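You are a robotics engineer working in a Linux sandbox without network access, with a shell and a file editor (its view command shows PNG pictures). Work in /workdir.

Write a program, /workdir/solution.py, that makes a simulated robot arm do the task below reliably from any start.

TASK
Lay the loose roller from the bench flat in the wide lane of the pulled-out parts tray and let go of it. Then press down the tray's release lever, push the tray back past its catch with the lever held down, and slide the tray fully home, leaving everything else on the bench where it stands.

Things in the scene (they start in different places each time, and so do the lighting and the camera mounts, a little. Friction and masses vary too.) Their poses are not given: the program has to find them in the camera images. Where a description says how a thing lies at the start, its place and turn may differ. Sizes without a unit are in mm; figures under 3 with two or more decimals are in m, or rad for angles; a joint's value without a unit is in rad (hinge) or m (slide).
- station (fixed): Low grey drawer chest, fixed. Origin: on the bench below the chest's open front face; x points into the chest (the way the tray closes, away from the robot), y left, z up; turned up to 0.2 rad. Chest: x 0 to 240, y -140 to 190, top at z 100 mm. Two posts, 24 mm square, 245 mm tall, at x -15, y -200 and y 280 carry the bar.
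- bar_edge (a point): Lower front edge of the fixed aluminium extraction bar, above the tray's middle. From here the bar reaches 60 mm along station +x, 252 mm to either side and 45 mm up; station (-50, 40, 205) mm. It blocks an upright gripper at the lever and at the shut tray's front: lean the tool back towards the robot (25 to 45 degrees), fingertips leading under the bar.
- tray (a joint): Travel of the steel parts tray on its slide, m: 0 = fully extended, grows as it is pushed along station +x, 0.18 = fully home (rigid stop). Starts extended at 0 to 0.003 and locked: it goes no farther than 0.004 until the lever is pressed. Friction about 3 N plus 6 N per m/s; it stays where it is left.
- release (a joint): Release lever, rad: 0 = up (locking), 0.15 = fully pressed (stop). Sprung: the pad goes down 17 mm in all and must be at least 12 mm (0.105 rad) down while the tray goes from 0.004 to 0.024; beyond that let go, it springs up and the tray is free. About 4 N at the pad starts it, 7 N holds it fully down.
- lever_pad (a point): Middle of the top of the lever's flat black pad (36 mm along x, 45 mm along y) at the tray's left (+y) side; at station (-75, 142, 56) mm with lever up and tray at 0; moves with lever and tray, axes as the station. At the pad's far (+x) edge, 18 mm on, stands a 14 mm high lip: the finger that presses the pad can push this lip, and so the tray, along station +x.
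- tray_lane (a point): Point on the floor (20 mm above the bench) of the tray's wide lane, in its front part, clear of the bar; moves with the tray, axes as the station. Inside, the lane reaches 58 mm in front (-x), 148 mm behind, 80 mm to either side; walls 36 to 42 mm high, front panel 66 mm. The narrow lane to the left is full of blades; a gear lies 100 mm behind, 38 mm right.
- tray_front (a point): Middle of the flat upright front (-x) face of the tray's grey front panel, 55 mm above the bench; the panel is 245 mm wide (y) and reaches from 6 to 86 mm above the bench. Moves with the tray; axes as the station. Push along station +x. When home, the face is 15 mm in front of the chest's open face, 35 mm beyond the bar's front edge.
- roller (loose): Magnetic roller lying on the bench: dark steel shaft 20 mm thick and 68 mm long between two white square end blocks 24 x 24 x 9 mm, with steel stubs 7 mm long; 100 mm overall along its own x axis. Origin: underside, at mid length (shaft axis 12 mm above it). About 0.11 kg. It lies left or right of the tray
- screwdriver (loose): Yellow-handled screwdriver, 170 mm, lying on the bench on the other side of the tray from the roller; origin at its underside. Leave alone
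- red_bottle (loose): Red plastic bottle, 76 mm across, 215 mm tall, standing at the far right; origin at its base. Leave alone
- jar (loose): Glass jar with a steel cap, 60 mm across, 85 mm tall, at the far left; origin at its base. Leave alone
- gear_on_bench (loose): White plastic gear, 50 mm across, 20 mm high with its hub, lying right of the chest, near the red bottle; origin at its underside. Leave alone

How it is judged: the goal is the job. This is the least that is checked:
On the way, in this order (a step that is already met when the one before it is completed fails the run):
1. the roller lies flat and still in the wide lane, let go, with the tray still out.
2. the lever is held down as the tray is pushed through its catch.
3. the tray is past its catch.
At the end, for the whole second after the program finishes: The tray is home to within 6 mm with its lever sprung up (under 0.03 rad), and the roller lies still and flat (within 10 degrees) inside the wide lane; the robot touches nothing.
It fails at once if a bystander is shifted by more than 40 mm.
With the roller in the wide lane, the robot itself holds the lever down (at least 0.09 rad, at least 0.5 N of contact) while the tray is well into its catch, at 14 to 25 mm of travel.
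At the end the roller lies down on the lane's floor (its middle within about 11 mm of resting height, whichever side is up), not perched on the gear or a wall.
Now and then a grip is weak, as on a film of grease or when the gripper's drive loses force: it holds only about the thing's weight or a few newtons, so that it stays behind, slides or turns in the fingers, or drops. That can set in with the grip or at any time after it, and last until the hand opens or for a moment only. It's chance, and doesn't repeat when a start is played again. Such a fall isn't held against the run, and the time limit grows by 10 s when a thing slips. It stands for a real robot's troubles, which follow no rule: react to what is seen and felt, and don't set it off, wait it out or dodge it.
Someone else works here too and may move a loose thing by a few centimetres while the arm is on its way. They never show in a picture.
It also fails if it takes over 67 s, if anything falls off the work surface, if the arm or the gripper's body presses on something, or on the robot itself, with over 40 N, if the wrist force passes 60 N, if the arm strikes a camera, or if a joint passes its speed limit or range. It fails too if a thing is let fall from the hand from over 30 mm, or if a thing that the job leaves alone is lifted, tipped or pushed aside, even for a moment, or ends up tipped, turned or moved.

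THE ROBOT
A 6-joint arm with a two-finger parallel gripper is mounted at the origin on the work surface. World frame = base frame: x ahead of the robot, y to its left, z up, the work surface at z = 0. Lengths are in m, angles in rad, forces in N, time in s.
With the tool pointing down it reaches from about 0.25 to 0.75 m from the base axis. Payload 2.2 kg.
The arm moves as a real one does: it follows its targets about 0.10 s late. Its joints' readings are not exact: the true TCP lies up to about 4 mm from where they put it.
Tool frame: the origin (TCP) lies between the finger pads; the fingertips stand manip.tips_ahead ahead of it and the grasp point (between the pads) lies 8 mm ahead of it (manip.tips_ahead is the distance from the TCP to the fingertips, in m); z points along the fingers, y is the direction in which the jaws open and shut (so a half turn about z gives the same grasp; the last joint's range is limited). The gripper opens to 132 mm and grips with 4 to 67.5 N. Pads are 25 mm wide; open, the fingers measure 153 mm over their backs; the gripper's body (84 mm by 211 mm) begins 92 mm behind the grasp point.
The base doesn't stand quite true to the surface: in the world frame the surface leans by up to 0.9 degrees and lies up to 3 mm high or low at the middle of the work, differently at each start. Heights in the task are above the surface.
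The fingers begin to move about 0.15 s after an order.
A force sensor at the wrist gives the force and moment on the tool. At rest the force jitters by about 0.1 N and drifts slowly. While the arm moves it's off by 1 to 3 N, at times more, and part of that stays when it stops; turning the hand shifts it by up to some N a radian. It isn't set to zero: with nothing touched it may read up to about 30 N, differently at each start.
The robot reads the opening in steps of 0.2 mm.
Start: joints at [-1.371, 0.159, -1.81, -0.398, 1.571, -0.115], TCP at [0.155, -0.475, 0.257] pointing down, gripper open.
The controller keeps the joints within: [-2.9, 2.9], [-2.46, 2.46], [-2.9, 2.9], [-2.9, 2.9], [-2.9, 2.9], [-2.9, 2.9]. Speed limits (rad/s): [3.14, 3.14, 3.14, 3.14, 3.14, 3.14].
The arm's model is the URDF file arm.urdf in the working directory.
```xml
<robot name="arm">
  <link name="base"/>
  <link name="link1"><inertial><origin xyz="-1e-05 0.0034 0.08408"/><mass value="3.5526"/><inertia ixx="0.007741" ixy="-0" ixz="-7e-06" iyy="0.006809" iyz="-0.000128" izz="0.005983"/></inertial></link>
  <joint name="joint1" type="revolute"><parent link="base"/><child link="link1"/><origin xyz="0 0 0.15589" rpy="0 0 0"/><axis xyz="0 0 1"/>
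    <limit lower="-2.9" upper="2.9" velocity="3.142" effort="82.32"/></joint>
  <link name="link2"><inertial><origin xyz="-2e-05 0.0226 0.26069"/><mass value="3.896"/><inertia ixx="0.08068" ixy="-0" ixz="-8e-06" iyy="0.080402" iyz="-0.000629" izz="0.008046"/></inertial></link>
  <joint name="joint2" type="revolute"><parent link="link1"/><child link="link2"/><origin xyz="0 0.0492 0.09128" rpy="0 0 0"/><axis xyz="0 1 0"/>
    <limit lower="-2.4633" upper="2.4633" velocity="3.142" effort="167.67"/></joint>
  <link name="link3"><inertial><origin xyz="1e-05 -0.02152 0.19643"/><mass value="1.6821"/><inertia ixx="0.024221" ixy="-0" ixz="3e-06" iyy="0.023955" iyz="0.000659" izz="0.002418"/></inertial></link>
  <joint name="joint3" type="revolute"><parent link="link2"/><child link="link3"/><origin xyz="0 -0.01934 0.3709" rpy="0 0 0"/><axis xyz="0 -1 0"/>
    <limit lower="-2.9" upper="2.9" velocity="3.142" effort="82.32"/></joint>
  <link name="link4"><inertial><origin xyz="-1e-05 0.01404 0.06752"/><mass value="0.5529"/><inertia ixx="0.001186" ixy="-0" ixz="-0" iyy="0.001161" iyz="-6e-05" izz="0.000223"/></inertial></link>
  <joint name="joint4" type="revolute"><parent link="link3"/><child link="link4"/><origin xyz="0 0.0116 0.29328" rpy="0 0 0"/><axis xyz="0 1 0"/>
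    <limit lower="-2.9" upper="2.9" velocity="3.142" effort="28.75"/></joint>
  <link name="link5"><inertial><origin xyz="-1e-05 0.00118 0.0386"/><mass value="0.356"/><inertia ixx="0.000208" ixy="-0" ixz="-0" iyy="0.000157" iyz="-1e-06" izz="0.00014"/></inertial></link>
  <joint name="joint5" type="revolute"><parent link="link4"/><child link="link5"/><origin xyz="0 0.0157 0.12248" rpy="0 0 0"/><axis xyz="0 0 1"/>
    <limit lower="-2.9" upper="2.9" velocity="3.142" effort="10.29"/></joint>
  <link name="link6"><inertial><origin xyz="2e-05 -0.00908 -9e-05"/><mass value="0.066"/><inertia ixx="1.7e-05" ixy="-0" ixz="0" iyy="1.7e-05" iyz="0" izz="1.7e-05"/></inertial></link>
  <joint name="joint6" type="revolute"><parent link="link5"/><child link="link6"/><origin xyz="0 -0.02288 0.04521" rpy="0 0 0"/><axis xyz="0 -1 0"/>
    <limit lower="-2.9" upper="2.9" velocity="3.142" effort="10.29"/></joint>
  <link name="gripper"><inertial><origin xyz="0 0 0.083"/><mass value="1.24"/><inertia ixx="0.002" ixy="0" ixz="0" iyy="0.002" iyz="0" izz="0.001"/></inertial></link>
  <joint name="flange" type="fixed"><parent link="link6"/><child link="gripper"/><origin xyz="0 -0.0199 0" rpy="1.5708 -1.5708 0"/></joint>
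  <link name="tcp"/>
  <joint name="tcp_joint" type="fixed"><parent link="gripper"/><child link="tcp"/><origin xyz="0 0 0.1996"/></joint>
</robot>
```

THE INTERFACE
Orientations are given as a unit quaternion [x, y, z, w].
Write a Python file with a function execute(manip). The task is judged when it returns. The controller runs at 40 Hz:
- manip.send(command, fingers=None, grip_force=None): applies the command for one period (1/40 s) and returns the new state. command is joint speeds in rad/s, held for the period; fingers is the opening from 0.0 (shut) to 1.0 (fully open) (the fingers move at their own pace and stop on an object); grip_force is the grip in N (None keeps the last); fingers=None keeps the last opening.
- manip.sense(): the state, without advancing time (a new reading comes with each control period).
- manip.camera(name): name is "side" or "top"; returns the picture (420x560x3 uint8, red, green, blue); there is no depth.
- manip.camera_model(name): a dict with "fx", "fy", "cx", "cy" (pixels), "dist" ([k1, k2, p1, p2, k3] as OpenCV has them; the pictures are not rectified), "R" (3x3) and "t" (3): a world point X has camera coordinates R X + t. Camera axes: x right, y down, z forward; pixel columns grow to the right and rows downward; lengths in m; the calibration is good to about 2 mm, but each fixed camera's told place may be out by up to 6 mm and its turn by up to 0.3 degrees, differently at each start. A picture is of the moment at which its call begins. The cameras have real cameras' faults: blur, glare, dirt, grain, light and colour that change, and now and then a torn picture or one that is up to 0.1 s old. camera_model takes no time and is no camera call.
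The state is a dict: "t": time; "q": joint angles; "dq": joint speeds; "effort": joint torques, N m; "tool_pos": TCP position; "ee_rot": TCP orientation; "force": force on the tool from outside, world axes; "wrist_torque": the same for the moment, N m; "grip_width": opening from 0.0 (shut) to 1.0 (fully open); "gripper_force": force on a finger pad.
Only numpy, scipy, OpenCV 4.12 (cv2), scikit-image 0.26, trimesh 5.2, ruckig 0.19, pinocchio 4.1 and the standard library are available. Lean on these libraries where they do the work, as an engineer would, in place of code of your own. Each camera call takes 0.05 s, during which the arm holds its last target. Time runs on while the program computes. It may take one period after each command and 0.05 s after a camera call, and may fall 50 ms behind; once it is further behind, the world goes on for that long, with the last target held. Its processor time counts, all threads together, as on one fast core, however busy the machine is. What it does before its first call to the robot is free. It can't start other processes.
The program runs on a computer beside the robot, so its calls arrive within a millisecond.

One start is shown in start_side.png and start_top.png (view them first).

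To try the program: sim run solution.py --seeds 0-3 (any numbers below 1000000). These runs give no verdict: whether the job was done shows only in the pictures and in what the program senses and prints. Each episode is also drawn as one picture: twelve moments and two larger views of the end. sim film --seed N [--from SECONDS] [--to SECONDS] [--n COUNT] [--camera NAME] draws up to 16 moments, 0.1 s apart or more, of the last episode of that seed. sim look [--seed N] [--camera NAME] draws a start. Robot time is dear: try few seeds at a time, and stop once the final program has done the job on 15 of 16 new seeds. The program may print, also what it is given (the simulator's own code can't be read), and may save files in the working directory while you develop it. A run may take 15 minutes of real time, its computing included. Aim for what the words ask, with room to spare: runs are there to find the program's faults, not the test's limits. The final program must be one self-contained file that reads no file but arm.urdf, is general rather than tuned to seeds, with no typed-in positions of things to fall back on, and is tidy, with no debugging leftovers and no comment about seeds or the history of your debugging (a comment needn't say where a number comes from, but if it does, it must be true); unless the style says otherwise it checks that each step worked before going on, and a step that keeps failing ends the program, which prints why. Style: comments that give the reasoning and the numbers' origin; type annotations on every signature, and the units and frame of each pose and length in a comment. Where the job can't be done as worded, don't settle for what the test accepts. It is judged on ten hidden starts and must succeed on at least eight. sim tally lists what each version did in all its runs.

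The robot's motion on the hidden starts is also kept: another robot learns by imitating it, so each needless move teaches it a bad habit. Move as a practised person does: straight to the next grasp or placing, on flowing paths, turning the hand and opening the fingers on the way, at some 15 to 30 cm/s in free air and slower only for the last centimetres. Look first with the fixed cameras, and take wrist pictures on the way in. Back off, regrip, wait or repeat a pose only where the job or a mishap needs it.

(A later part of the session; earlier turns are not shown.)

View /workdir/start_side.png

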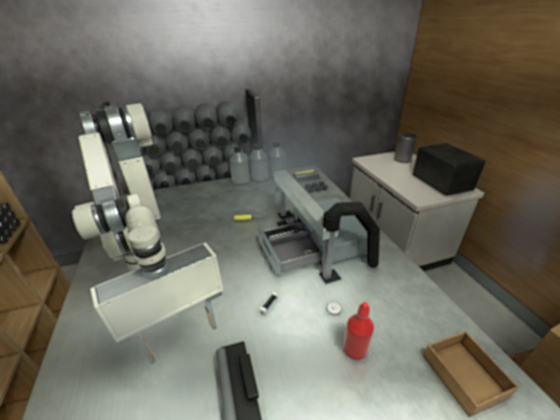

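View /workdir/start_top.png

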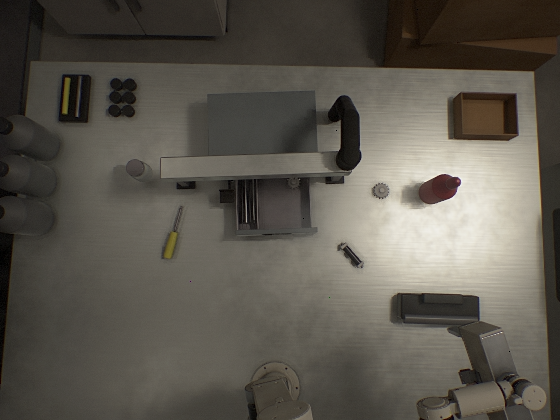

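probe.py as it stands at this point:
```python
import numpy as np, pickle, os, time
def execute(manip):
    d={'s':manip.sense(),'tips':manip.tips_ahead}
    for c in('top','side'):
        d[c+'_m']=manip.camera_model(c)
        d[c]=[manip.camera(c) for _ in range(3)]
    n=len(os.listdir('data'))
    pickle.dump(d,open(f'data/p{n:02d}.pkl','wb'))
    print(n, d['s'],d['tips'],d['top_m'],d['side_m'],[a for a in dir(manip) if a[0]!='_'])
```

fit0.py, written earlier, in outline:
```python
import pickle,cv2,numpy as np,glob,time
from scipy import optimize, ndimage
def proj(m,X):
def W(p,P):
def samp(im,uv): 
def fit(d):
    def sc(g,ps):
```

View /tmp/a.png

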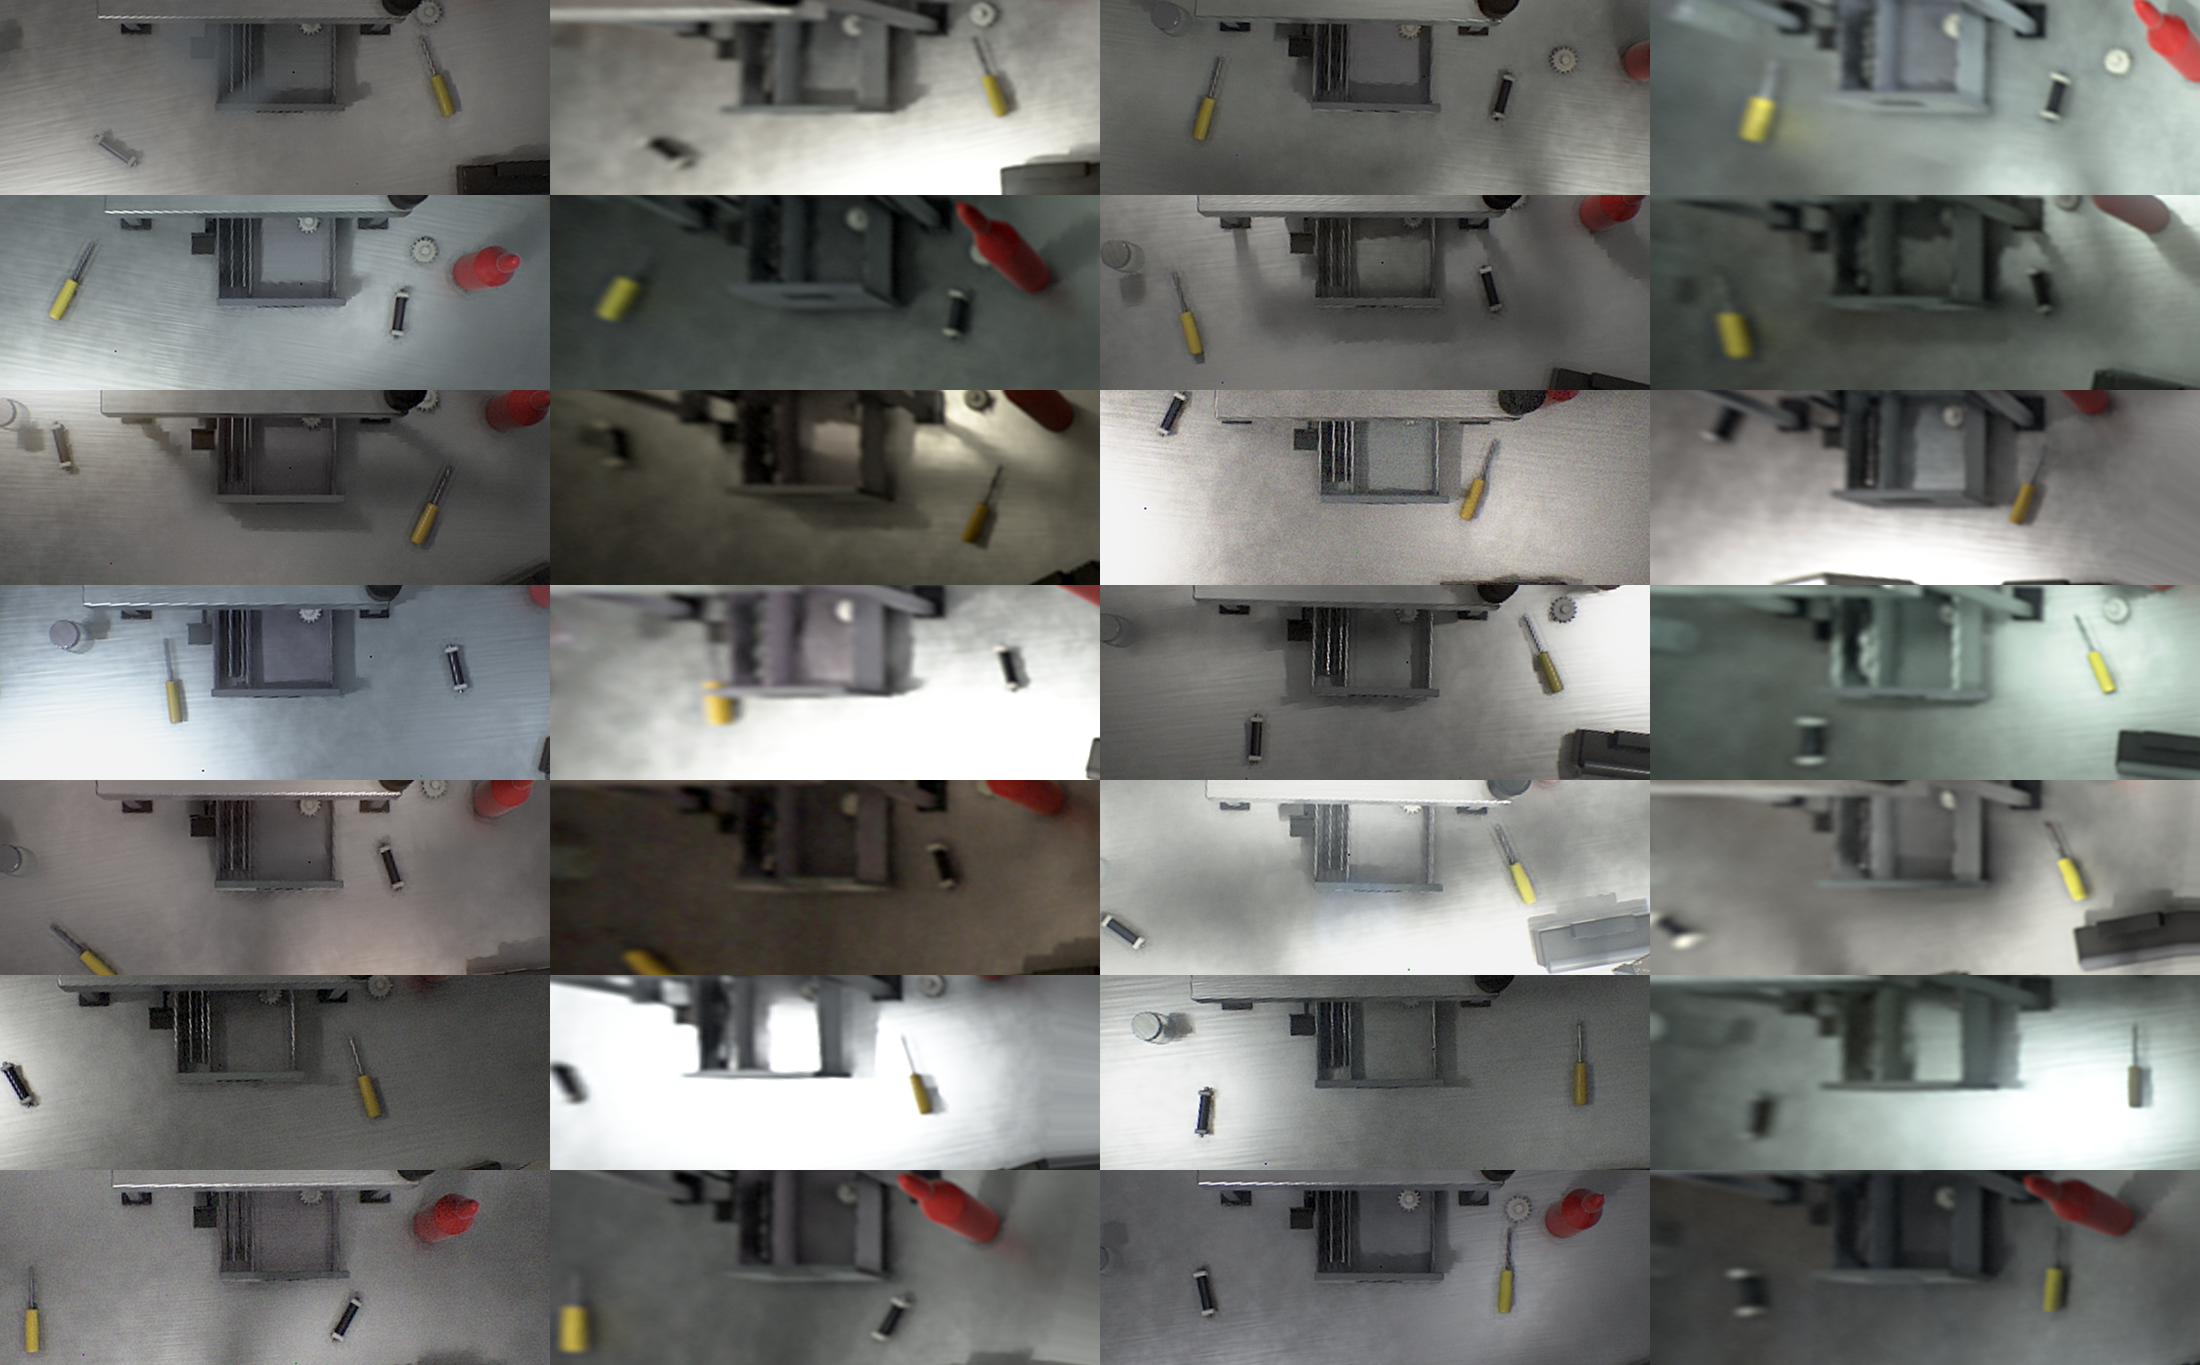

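```bash
cd /workdir; sim run probe.py --seeds 14-29 | grep -c ran; python3 fit0.py | cut -c1-28 | tail -16; cat > rol1.py <<'E'
from fit0 import *
ps=pickle.load(open('ps.pkl','rb'))
C=.0025
def templ(a,cam):
    u=(np.arange(53*4)-53*2+.5)*C/4; X,Y=np.meshgrid(u,u,indexing='ij')
    al=np.abs(X*np.cos(a)+Y*np.sin(a)); ac=np.abs(-X*np.sin(a)+Y*np.cos(a))
    T=-1.*((al<.034)&(ac<.010))+.8*((al>=.034)&(al<.043)&(ac<.012))
    M=((al<.056)&(ac<(.022 if cam=='top' else .036))).astype(np.float32)
    T=cv2.resize(T.astype(np.float32),(53,53),interpolation=cv2.INTER_AREA); M=cv2.resize(M,(53,53),interpolation=cv2.INTER_AREA)
    T=cv2.GaussianBlur(T,(0,0),.6) if cam=='top' else cv2.GaussianBlur(T,(0,0),2.6,sigmaY=1.4)
    M/=M.sum(); T=T-(T*M).sum(); T/=np.sqrt((T*T*M).sum())
    return T*M,M
A=np.arange(-90,90,7.5)*np.pi/180
TT={c:[templ(a,c) for a in A] for c in('top','side')}
X,Y=np.meshgrid(np.arange(.25,.7,C),np.arange(-.52,.52,C),indexing='ij')
out=[]
for i,(p,d) in enumerate(zip(ps,D)):
    t0=time.time();S={};R={}
    for c in TT:
        R[c]=samp(d[c][0],proj(d[c+'_m'],np.stack([X,Y,X*0+(.018 if c=='top' else .012)],-1)))
        g=np.log(R[c].max(2).astype(np.float32)+15); g-=g.mean()
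        f=lambda im,k:cv2.filter2D(im,-1,k)
        S[c]=np.array([f(g,T)/np.sqrt(np.maximum(f(g*g,M)-f(g,M)**2,0)+.04**2) for T,M in TT[c]])
    sd=np.array([cv2.dilate(s,np.ones((11,7))) for s in S['side']])
    tot=S['top']+.7*sd
    c,s=np.cos(p[2]),np.sin(p[2]); sx=(X-p[0])*c+(Y-p[1])*s; sy=-(X-p[0])*s+(Y-p[1])*c
    tot[:,(sx>-.21)&(sy>-.14)&(sy<.17)]=0
    k=np.unravel_index(tot.argmax(),tot.shape); far=np.hypot(X-X[k[1:]],Y-Y[k[1:]])>.05
    k2=np.unravel_index((tot*far).argmax(),tot.shape)
    im=d['top'][0].astype(int); red=(im[...,0]>1.7*im[...,1]+10)&(im[...,2]>.7*im[...,1]); red[:100]=0
    rr=samp(red.astype(np.float32),proj(d['top_m'],np.stack([X+.05,Y-.1,X*0+.1],-1)))>.5
    print(i,'%.3f %.3f %4.0f | %.2f top %.2f side %.2f | 2nd %.2f (%.2f %.2f) at %.2f %.2f'%(X[k[1:]],Y[k[1:]],np.degrees(A[k[0]]),tot[k],S['top'][k],sd[k],tot[k2],S['top'][k2],sd[k2],X[k2[1:]],Y[k2[1:]]),'st %.3f %.3f'%(sx[k[1:]],sy[k[1:]]),'bottle %.3f %.3f'%(X[rr].mean()+.05,Y[rr].mean()-.1),'%.2f'%(time.time()-t0))
    cr=[]
    for c in R:
        o=cv2.resize(cv2.getRectSubPix(R[c],(64,64),(float(k[2]),float(k[1]))),None,fx=3,fy=3,interpolation=cv2.INTER_CUBIC)
        for e in(-1,1): cv2.circle(o,(int(96+e*46*np.sin(A[k[0]])),int(96+e*46*np.cos(A[k[0]]))),2,(255,0,0),-1)
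        cr.append(o)
    out.append(np.hstack(cr))
cv2.imwrite('/tmp/a.png',np.vstack([np.hstack(out[i:i+5]) for i in range(0,30,5)])[...,::-1])
E
python3 rol1.py
```

View /tmp/a.png

```text
16
[0.6083 0.0968 0.1574] [0.42
[ 0.6485  0.0784 -0.1581] [ 
[ 0.6362 -0.1183 -0.0468] [0
[ 0.6436 -0.1219 -0.0578] [0
[ 0.6714 -0.0544 -0.1495] [ 
[ 0.6268 -0.0164 -0.1617] [ 
[ 0.6538  0.1112 -0.1492] [0
[ 0.6772 -0.1165  0.0059] [0
[ 0.592  -0.1135  0.056 ] [ 
[ 0.6738 -0.0312 -0.1624] [ 
[ 0.615  -0.1068  0.0148] [0
[ 0.5993 -0.1346 -0.0447] [ 
[ 0.6054 -0.0289  0.0755] [0
[ 0.6442 -0.0295 -0.185 ] [ 
[ 0.6627  0.0158 -0.0705] [0
[ 0.6156  0.004  -0.0986] [0
0 0.670 0.220   82 | 1.23 top 0.78 side 0.64 | 2nd 1.17 (0.56 0.87) at 0.44 0.31 st -0.028 0.277 bottle 0.642 -0.489 0.54
1 0.503 -0.285    0 | 1.19 top 0.80 side 0.55 | 2nd 0.94 (0.45 0.71) at 0.70 -0.23 st -0.208 -0.248 bottle 0.608 -0.408 0.55
2 0.530 0.380   15 | 1.23 top 0.66 side 0.82 | 2nd 1.09 (0.58 0.72) at 0.38 -0.36 st -0.079 0.425 bottle 0.626 -0.504 0.52
3 0.478 -0.248    7 | 1.36 top 0.76 side 0.85 | 2nd 1.11 (0.63 0.69) at 0.65 -0.11 st -0.134 -0.361 bottle 0.614 -0.443 0.51
4 0.500 -0.238    7 | 1.51 top 0.88 side 0.90 | 2nd 1.14 (0.77 0.53) at 0.63 -0.23 st -0.144 -0.230 bottle 0.602 -0.465 0.51
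5 0.555 0.362   15 | 1.23 top 0.67 side 0.80 | 2nd 1.15 (0.59 0.79) at 0.62 0.45 st -0.183 0.514 bottle 0.639 -0.500 0.62
6 0.385 -0.268  -30 | 1.47 top 0.84 side 0.90 | 2nd 1.04 (0.74 0.42) at 0.65 0.13 st -0.267 -0.142 bottle 0.566 -0.450 0.51
7 0.505 -0.230   -7 | 1.52 top 0.87 side 0.93 | 2nd 1.16 (0.76 0.57) at 0.63 -0.16 st -0.162 -0.253 bottle 0.609 -0.505 0.73
8 0.455 -0.258    7 | 1.46 top 0.87 side 0.85 | 2nd 1.12 (0.73 0.56) at 0.59 -0.24 st -0.157 -0.227 bottle 0.585 -0.488 0.64
9 0.533 0.260  -22 | 1.34 top 0.78 side 0.80 | 2nd 0.98 (0.53 0.65) at 0.25 -0.48 st -0.019 0.406 bottle 0.668 -0.470 0.53
10 0.390 0.262   -7 | 1.31 top 0.86 side 0.65 | 2nd 1.03 (0.65 0.55) at 0.59 -0.19 st -0.277 0.239 bottle 0.606 -0.445 0.51
11 0.420 0.420   45 | 1.44 top 0.89 side 0.79 | 2nd 1.20 (0.76 0.63) at 0.63 0.16 st -0.272 0.504 bottle 0.599 -0.486 0.50
12 0.435 0.412  -15 | 1.25 top 0.67 side 0.83 | 2nd 1.04 (0.58 0.65) at 0.40 -0.36 st -0.246 0.340 bottle 0.681 -0.493 0.50
13 0.523 0.315    7 | 1.33 top 0.84 side 0.69 | 2nd 1.25 (0.64 0.87) at 0.25 -0.52 st -0.214 0.339 bottle 0.563 -0.412 0.51
14 0.383 0.262   15 | 1.10 top 0.85 side 0.35 | 2nd 1.04 (0.56 0.68) at 0.64 -0.12 st -0.197 0.199 bottle 0.612 -0.506 0.50
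15 0.460 0.302   38 | 1.26 top 0.79 side 0.68 | 2nd 1.10 (0.56 0.77) at 0.62 -0.12 st -0.221 0.192 bottle 0.350 0.270 0.51
16 0.370 0.455  -22 | 1.27 top 0.72 side 0.79 | 2nd 1.12 (0.79 0.47) at 0.63 0.16 st -0.293 0.560 bottle 0.586 -0.494 0.51
17 0.250 -0.520  -90 | 1.20 top 0.64 side 0.79 | 2nd 1.16 (0.72 0.63) at 0.61 -0.32 st -0.370 -0.420 bottle 0.580 -0.518 0.50
18 0.400 -0.218   15 | 1.32 top 0.70 side 0.88 | 2nd 1.20 (0.74 0.66) at 0.70 0.23 st -0.244 -0.202 bottle 0.348 0.257 0.52
19 0.478 -0.290   45 | 1.42 top 0.80 side 0.88 | 2nd 1.09 (0.70 0.56) at 0.65 0.26 st -0.103 -0.294 bottle 0.621 -0.467 0.51
20 0.320 0.290   75 | 1.03 top 0.70 side 0.46 | 2nd 0.98 (0.63 0.50) at 0.25 -0.41 st -0.357 0.127 bottle 0.592 -0.504 0.51
21 0.460 -0.393    7 | 1.50 top 0.85 side 0.93 | 2nd 1.16 (0.71 0.64) at 0.66 -0.31 st -0.219 -0.275 bottle 0.621 -0.518 0.52
22 0.473 0.212   15 | 1.43 top 0.83 side 0.86 | 2nd 1.16 (0.63 0.75) at 0.57 -0.31 st -0.101 0.332 bottle 0.635 -0.508 0.50
23 0.498 -0.428   -7 | 1.37 top 0.81 side 0.81 | 2nd 1.08 (0.66 0.61) at 0.62 -0.22 st -0.110 -0.420 bottle 0.577 0.251 0.51
24 0.400 -0.365   30 | 1.32 top 0.90 side 0.60 | 2nd 1.04 (0.69 0.50) at 0.59 0.17 st -0.219 -0.255 bottle 0.598 -0.458 0.50
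25 0.343 0.355   22 | 1.22 top 0.75 side 0.67 | 2nd 1.11 (0.65 0.66) at 0.56 -0.33 st -0.278 0.478 bottle 0.667 -0.485 0.50
26 0.390 0.232   38 | 1.35 top 0.85 side 0.72 | 2nd 1.21 (0.68 0.76) at 0.70 -0.16 st -0.195 0.277 bottle 0.629 -0.424 0.49
27 0.435 0.290   45 | 1.42 top 0.84 side 0.82 | 2nd 1.20 (0.74 0.66) at 0.67 0.24 st -0.264 0.276 bottle 0.626 -0.492 0.49
28 0.370 -0.220   45 | 1.34 top 0.90 side 0.63 | 2nd 1.16 (0.74 0.59) at 0.62 -0.18 st -0.275 -0.256 bottle 0.574 -0.508 0.51
29 0.475 -0.380   68 | 1.33 top 0.89 side 0.62 | 2nd 1.09 (0.69 0.58) at 0.43 0.30 st -0.102 -0.396 bottle 0.637 -0.493 0.49
```

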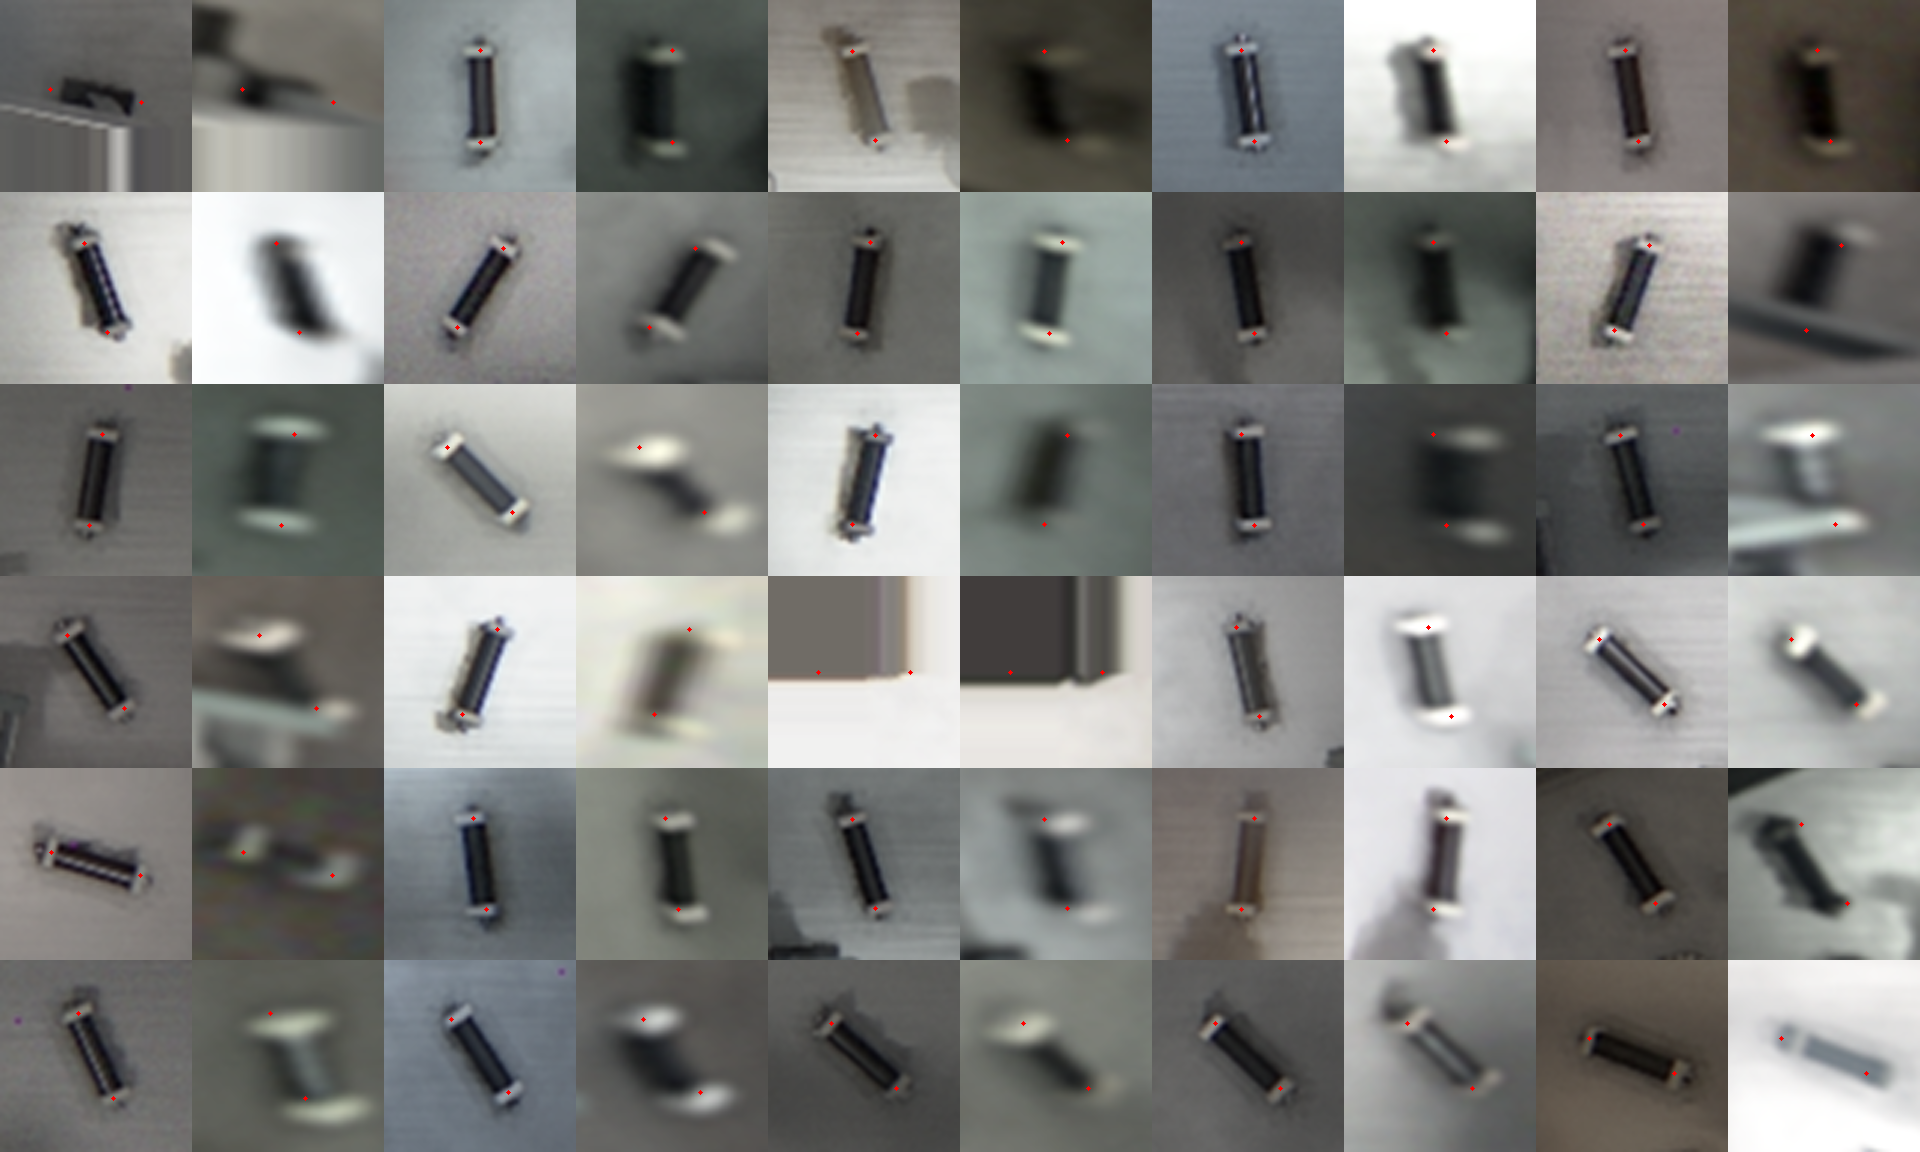

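```bash
cd /workdir; cat > rol2.py <<'E'
from fit0 import *
import sys
ps=pickle.load(open('ps.pkl','rb'))
C=.0025
def hp(g,s): return g-cv2.GaussianBlur(g,(0,0),s)
def templ(a,cam,s,blk):
    u=(np.arange(53*4)-53*2+.5)*C/4; X,Y=np.meshgrid(u,u,indexing='ij')
    l=X*np.cos(a)+Y*np.sin(a); k=-X*np.sin(a)+Y*np.cos(a); al=abs(l); ac=abs(k)
    T=-1.*((al<.034)&(ac<.010))+blk*((al>=.034)&(al<.043)&(ac<.012))-.5*((al>=.043)&(al<.05)&(ac<.004))
    rs=lambda A:cv2.resize(A.astype(np.float32),(53,53),interpolation=cv2.INTER_AREA)
    T=rs(T)
    T=cv2.GaussianBlur(T,(0,0),.6) if cam=='top' else cv2.GaussianBlur(T,(0,0),2.6,sigmaY=1.4)
    T=hp(T,s)
    o=[]
    for h in(l>0,l<0):
        M=rs((al<.054)&(ac<(.02 if cam=='top' else .036))&h); M/=M.sum()
        o.append((T*M/np.sqrt((T*T*M).sum()),M))
    return o
A=np.arange(-90,90,7.5)*np.pi/180
X,Y=np.meshgrid(np.arange(.2,.72,C),np.arange(-.6,.6,C),indexing='ij')
gt={}
for st,ss,blk,eps in[(3,6,.5,.03),(2,4,.5,.02),(1.5,6,.5,.02),(2,6,.2,.02),(2,6,1,.02)]:
  SG={'top':st,'side':ss}
  TT={c:[templ(a,c,SG[c],blk) for a in A] for c in SG}
  rows=[]
  for i,(p,d) in enumerate(zip(ps,D)):
    S={}
    for c in TT:
        R=samp(d[c][0],proj(d[c+'_m'],np.stack([X,Y,X*0+(.018 if c=='top' else .012)],-1)))
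        g=hp(np.log(R.max(2).astype(np.float32)+15),SG[c])
        f=lambda im,k:cv2.filter2D(im,-1,k)
        S[c]=np.array([np.min([f(g,T)/np.sqrt(f(g*g,M)+eps**2) for T,M in h],0) for h in TT[c]])
    sd=np.array([cv2.dilate(s,np.ones((11,7))) for s in S['side']])
    tot=S['top']+.6*sd
    c,s=np.cos(p[2]),np.sin(p[2]); sx=(X-p[0])*c+(Y-p[1])*s; sy=-(X-p[0])*s+(Y-p[1])*c
    tot[:,((sx>-.21)&(sy>-.14)&(sy<.17))|((sx>-.06)&(sy>-.25)&(sy<.33))]=0
    k=np.unravel_index(tot.argmax(),tot.shape); far=np.hypot(X-X[k[1:]],Y-Y[k[1:]])>.05
    k2=np.unravel_index((tot*far).argmax(),tot.shape)
    rows.append([i,X[k[1:]],Y[k[1:]],np.degrees(A[k[0]]),tot[k]-tot[k2],tot[k],S['top'][k],sd[k],tot[k2],(S['top']*(tot>0)*far).max(),X[k2[1:]],Y[k2[1:]]])
  rows=np.array(rows); np.set_printoptions(precision=2,suppress=True,linewidth=150)
  print(st,ss,blk,eps,rows[:,4].mean(),rows[:,8].max()); print(rows[np.argsort(rows[:,4])[:5]])
E
python3 rol2.py
```

```text
3 6 0.5 0.03 0.3595555663108826 0.8207250833511353
[[17.    0.35  0.4   7.5   0.01  0.78  0.5   0.46  0.77  0.45  0.25 -0.54]
 [20.    0.32  0.29 75.    0.07  0.77  0.55  0.37  0.7   0.42  0.42 -0.34]
 [ 0.    0.44  0.31 45.    0.19  0.96  0.46  0.84  0.77  0.43  0.44 -0.37]
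 [15.    0.46  0.3  37.5   0.2   0.9   0.59  0.52  0.7   0.41  0.2  -0.33]
 [25.    0.34  0.35 22.5   0.21  0.95  0.59  0.6   0.74  0.44  0.2  -0.44]]
2 4 0.5 0.02 0.3970316767692566 0.7366318702697754
[[17.    0.35  0.4   7.5   0.1   0.76  0.48  0.46  0.66  0.38  0.25 -0.54]
 [20.    0.32  0.29 75.    0.15  0.79  0.56  0.37  0.64  0.38  0.25 -0.52]
 [15.    0.46  0.3  37.5   0.16  0.79  0.52  0.46  0.63  0.36  0.2  -0.33]
 [10.    0.39  0.26 -7.5   0.23  0.91  0.67  0.39  0.68  0.39  0.31 -0.38]
 [25.    0.34  0.35 22.5   0.28  0.93  0.58  0.57  0.65  0.41  0.2  -0.44]]
1.5 6 0.5 0.02 0.37465051412582395 0.743125319480896
[[17.    0.35  0.4   7.5   0.09  0.73  0.45  0.46  0.63  0.35  0.25 -0.54]
 [10.    0.39  0.26 -7.5   0.16  0.88  0.64  0.4   0.72  0.35  0.31 -0.38]
 [20.    0.32  0.29 75.    0.16  0.77  0.55  0.37  0.61  0.34  0.25 -0.52]
 [15.    0.46  0.3  37.5   0.16  0.79  0.48  0.52  0.63  0.34  0.2  -0.33]
 [13.    0.52  0.31  0.    0.21  0.84  0.54  0.5   0.63  0.37  0.46 -0.29]]
2 6 0.2 0.02 0.311028919617335 0.8573250770568848
[[ 20.     0.32   0.29  75.     0.01   0.73   0.57   0.26   0.71   0.41   0.4   -0.34]
 [ 17.     0.25  -0.54 -67.5    0.07   0.76   0.39   0.61   0.69   0.44   0.48  -0.36]
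 [ 10.     0.39   0.26  -7.5    0.12   0.83   0.66   0.29   0.72   0.42   0.31  -0.38]
 [ 14.     0.38   0.26  15.     0.13   0.86   0.73   0.21   0.72   0.43   0.29  -0.52]
 [ 13.     0.52   0.31   0.     0.14   0.84   0.57   0.45   0.71   0.36   0.45  -0.29]]
2 6 1 0.02 0.42004647056261696 0.6963330507278442
[[ 12.     0.44   0.41 -15.     0.12   0.78   0.39   0.66   0.66   0.37   0.2   -0.35]
 [  5.     0.55   0.36  22.5    0.14   0.75   0.42   0.54   0.61   0.31   0.64   0.46]
 [ 15.     0.46   0.3   37.5    0.2    0.84   0.5    0.56   0.64   0.33   0.2   -0.33]
 [ 20.     0.32   0.29  75.     0.21   0.81   0.51   0.49   0.6    0.4    0.24  -0.41]
 [ 24.     0.4   -0.37  37.5    0.25   0.9    0.65   0.42   0.65   0.39   0.68  -0.4 ]]
```

```bash
cd /workdir; cat > v2.py <<'E'
from fit0 import *
o=[]
for i,x,y in[(17,.35,.4),(20,.32,.29),(15,.46,.3),(12,.435,.41),(0,.44,.31)]:
    d=D[i];X,Y=np.meshgrid(x+np.arange(-.08,.08,.0005),y+np.arange(-.08,.08,.0005),indexing='ij')
    o.append(np.hstack([samp(d[c][k],proj(d[c+'_m'],np.stack([X,Y,X*0+.015],-1))) for c in('top','side') for k in range(3)]))
cv2.imwrite('/tmp/a.png',np.vstack(o)[...,::-1])
for d in D: print([np.abs(d[c][a].astype(int)-d[c][b]).mean().round(1) for c in('top','side') for a,b in((0,1),(1,2))].__repr__().replace('np.float64',''),end=' ')
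E
python3 v2.py
```

View /tmp/a.png

```text
[(1.3), (1.3), (4.0), (14.3)] [(1.2), (1.2), (3.7), (74.0)] [(1.7), (1.8), (29.1), (6.4)] [(1.2), (1.2), (10.5), (1.4)] [(4.6), (5.5), (14.1), (4.0)] [(4.4), (4.8), (1.0), (2.3)] [(6.7), (6.8), (6.9), (5.4)] [(5.3), (6.9), (0.9), (0.9)] [(3.0), (1.5), (19.0), (2.2)] [(6.1), (6.2), (5.1), (4.7)] [(1.7), (1.8), (14.2), (20.3)] [(20.4), (26.7), (28.1), (20.9)] [(4.0), (3.7), (1.2), (7.0)] [(1.7), (1.8), (9.5), (14.5)] [(11.3), (15.2), (2.3), (2.1)] [(2.0), (1.6), (3.5), (2.7)] [(3.7), (5.5), (20.9), (8.1)] [(4.3), (4.3), (26.7), (26.7)] [(3.2), (2.0), (12.6), (0.8)] [(1.9), (7.5), (1.2), (42.6)] [(1.6), (2.0), (3.6), (45.2)] [(19.6), (25.3), (1.0), (1.0)] [(13.1), (17.0), (1.5), (1.2)] [(2.1), (2.4), (2.6), (2.2)] [(1.7), (2.7), (11.5), (22.6)] [(4.0), (4.0), (14.2), (12.1)] [(3.0), (2.7), (1.6), (1.4)] [(1.8), (2.0), (1.8), (1.4)] [(4.0), (5.4), (6.0), (38.3)] [(1.3), (3.2), (12.4), (9.9)]
```

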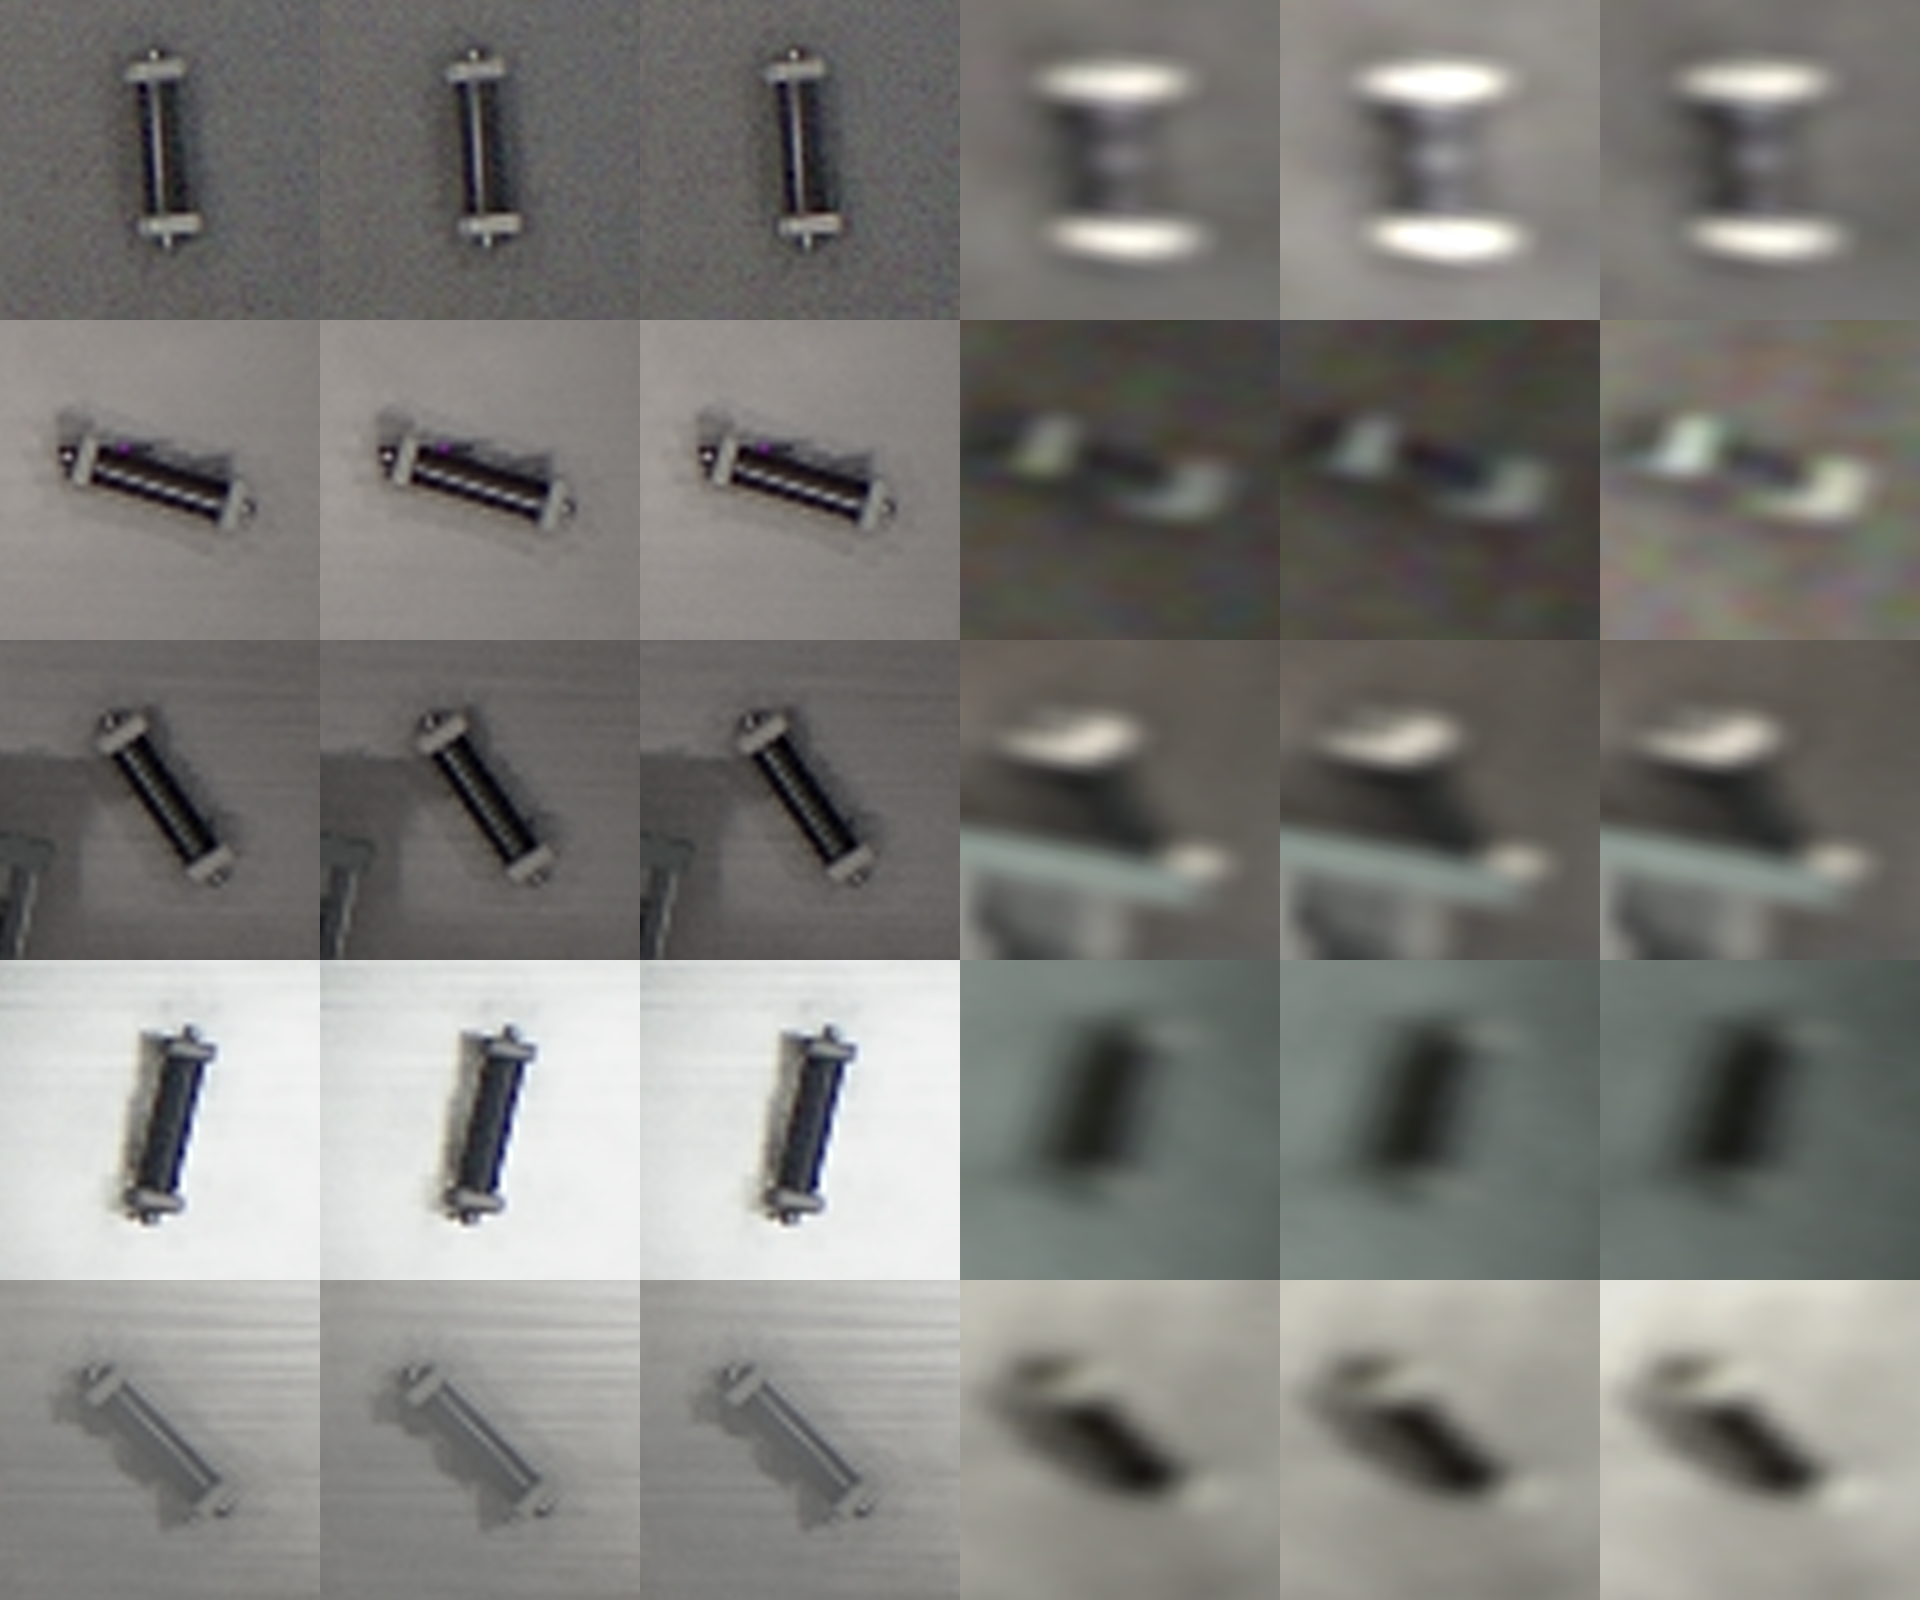

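```bash
cd /workdir; python3 - <<'E'
s=open('rol2.py').read()
s=s.replace("for st,ss,blk,eps in[(3,6,.5,.03),(2,4,.5,.02),(1.5,6,.5,.02),(2,6,.2,.02),(2,6,1,.02)]:","for st,ss,blk,eps,op in[(2.5,4,(.7,),.02,3),(2.5,4,(.7,),.02,1),(2.5,4,(.2,1),.02,3),(3,4,(.7,),.03,3),(2.5,3,(.7,),.02,3)]:")
s=s.replace("[templ(a,c,SG[c],blk) for a in A]","[[templ(a,c,SG[c],b) for b in blk] for a in A]")
s=s.replace("g=hp(np.log(R.max(2).astype(np.float32)+15),SG[c])","g=hp(cv2.morphologyEx(np.log(R.max(2).astype(np.float32)+15),cv2.MORPH_OPEN,np.ones((op,op))),SG[c])")
s=s.replace("[np.min([f(g,T)/np.sqrt(f(g*g,M)+eps**2) for T,M in h],0) for h in TT[c]]","[np.max([np.min([f(g,T)/np.sqrt(f(g*g,M)+eps**2) for T,M in h],0) for h in hh],0) for hh in TT[c]]")
s=s.replace("np.arange(.2,.72,C)","np.arange(.27,.72,C)")
open('rol2.py','w').write(s)
E
python3 rol2.py
```

```text
2.5 4 (0.7,) 0.02 0.469188114007314 0.7990652322769165
[[  5.     0.55   0.36  22.5    0.26   0.94   0.58   0.6    0.68   0.41   0.69   0.18]
 [  2.     0.53   0.38  15.     0.28   0.94   0.58   0.59   0.66   0.36   0.39  -0.37]
 [ 12.     0.44   0.41 -15.     0.29   0.85   0.45   0.67   0.56   0.39   0.42  -0.36]
 [ 24.     0.4   -0.37  37.5    0.31   0.99   0.72   0.46   0.68   0.39   0.68  -0.4 ]
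 [ 15.     0.46   0.3   37.5    0.32   0.89   0.6    0.49   0.57   0.36   0.61  -0.44]]
2.5 4 (0.7,) 0.02 0.4429161846637726 0.788271427154541
[[ 5.    0.55  0.36 22.5   0.18  0.83  0.47  0.6   0.65  0.34  0.69  0.18]
 [20.    0.32  0.29 75.    0.24  0.81  0.55  0.43  0.56  0.38  0.41 -0.34]
 [17.    0.35  0.4   7.5   0.26  0.82  0.52  0.5   0.56  0.34  0.27  0.39]
 [15.    0.46  0.3  37.5   0.27  0.84  0.55  0.49  0.57  0.36  0.61 -0.44]
 [10.    0.39  0.26 -7.5   0.31  0.97  0.7   0.45  0.66  0.33  0.31 -0.38]]
2.5 4 (0.2, 1) 0.02 0.3795558253924052 1.0512187480926514
[[ 2.    0.53  0.38 15.    0.19  1.    0.64  0.6   0.82  0.46  0.38 -0.36]
 [ 0.    0.44  0.31 45.    0.19  1.01  0.53  0.79  0.81  0.5   0.44 -0.37]
 [13.    0.52  0.31  0.    0.25  0.94  0.67  0.46  0.7   0.38  0.46 -0.29]
 [20.    0.32  0.29 75.    0.25  0.97  0.67  0.51  0.72  0.41  0.41 -0.34]
 [18.    0.4  -0.22 15.    0.26  1.02  0.57  0.75  0.76  0.43  0.38  0.31]]
3 4 (0.7,) 0.03 0.46604623397191364 0.808861494064331
[[  5.     0.55   0.36  22.5    0.22   0.95   0.59   0.59   0.73   0.44   0.69   0.18]
 [  2.     0.53   0.38  15.     0.25   0.94   0.59   0.58   0.69   0.39   0.39  -0.37]
 [ 12.     0.44   0.41 -15.     0.28   0.87   0.47   0.65   0.58   0.41   0.42  -0.36]
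 [ 20.     0.32   0.29  75.     0.32   0.91   0.66   0.42   0.59   0.38   0.41  -0.34]
 [ 15.     0.46   0.3   37.5    0.34   0.93   0.64   0.48   0.59   0.37   0.61  -0.44]]
2.5 3 (0.7,) 0.02 0.478915015856425 0.7756695747375488
[[  5.     0.55   0.36  22.5    0.25   0.93   0.58   0.58   0.68   0.41   0.69   0.18]
 [ 12.     0.44   0.41 -15.     0.27   0.8    0.45   0.58   0.53   0.39   0.44  -0.1 ]
 [  2.     0.53   0.38  15.     0.31   0.9    0.58   0.52   0.59   0.36   0.39  -0.37]
 [ 24.     0.4   -0.37  37.5    0.31   0.97   0.72   0.41   0.65   0.39   0.68  -0.4 ]
 [ 15.     0.46   0.3   37.5    0.34   0.88   0.6    0.46   0.54   0.36   0.61  -0.44]]
```

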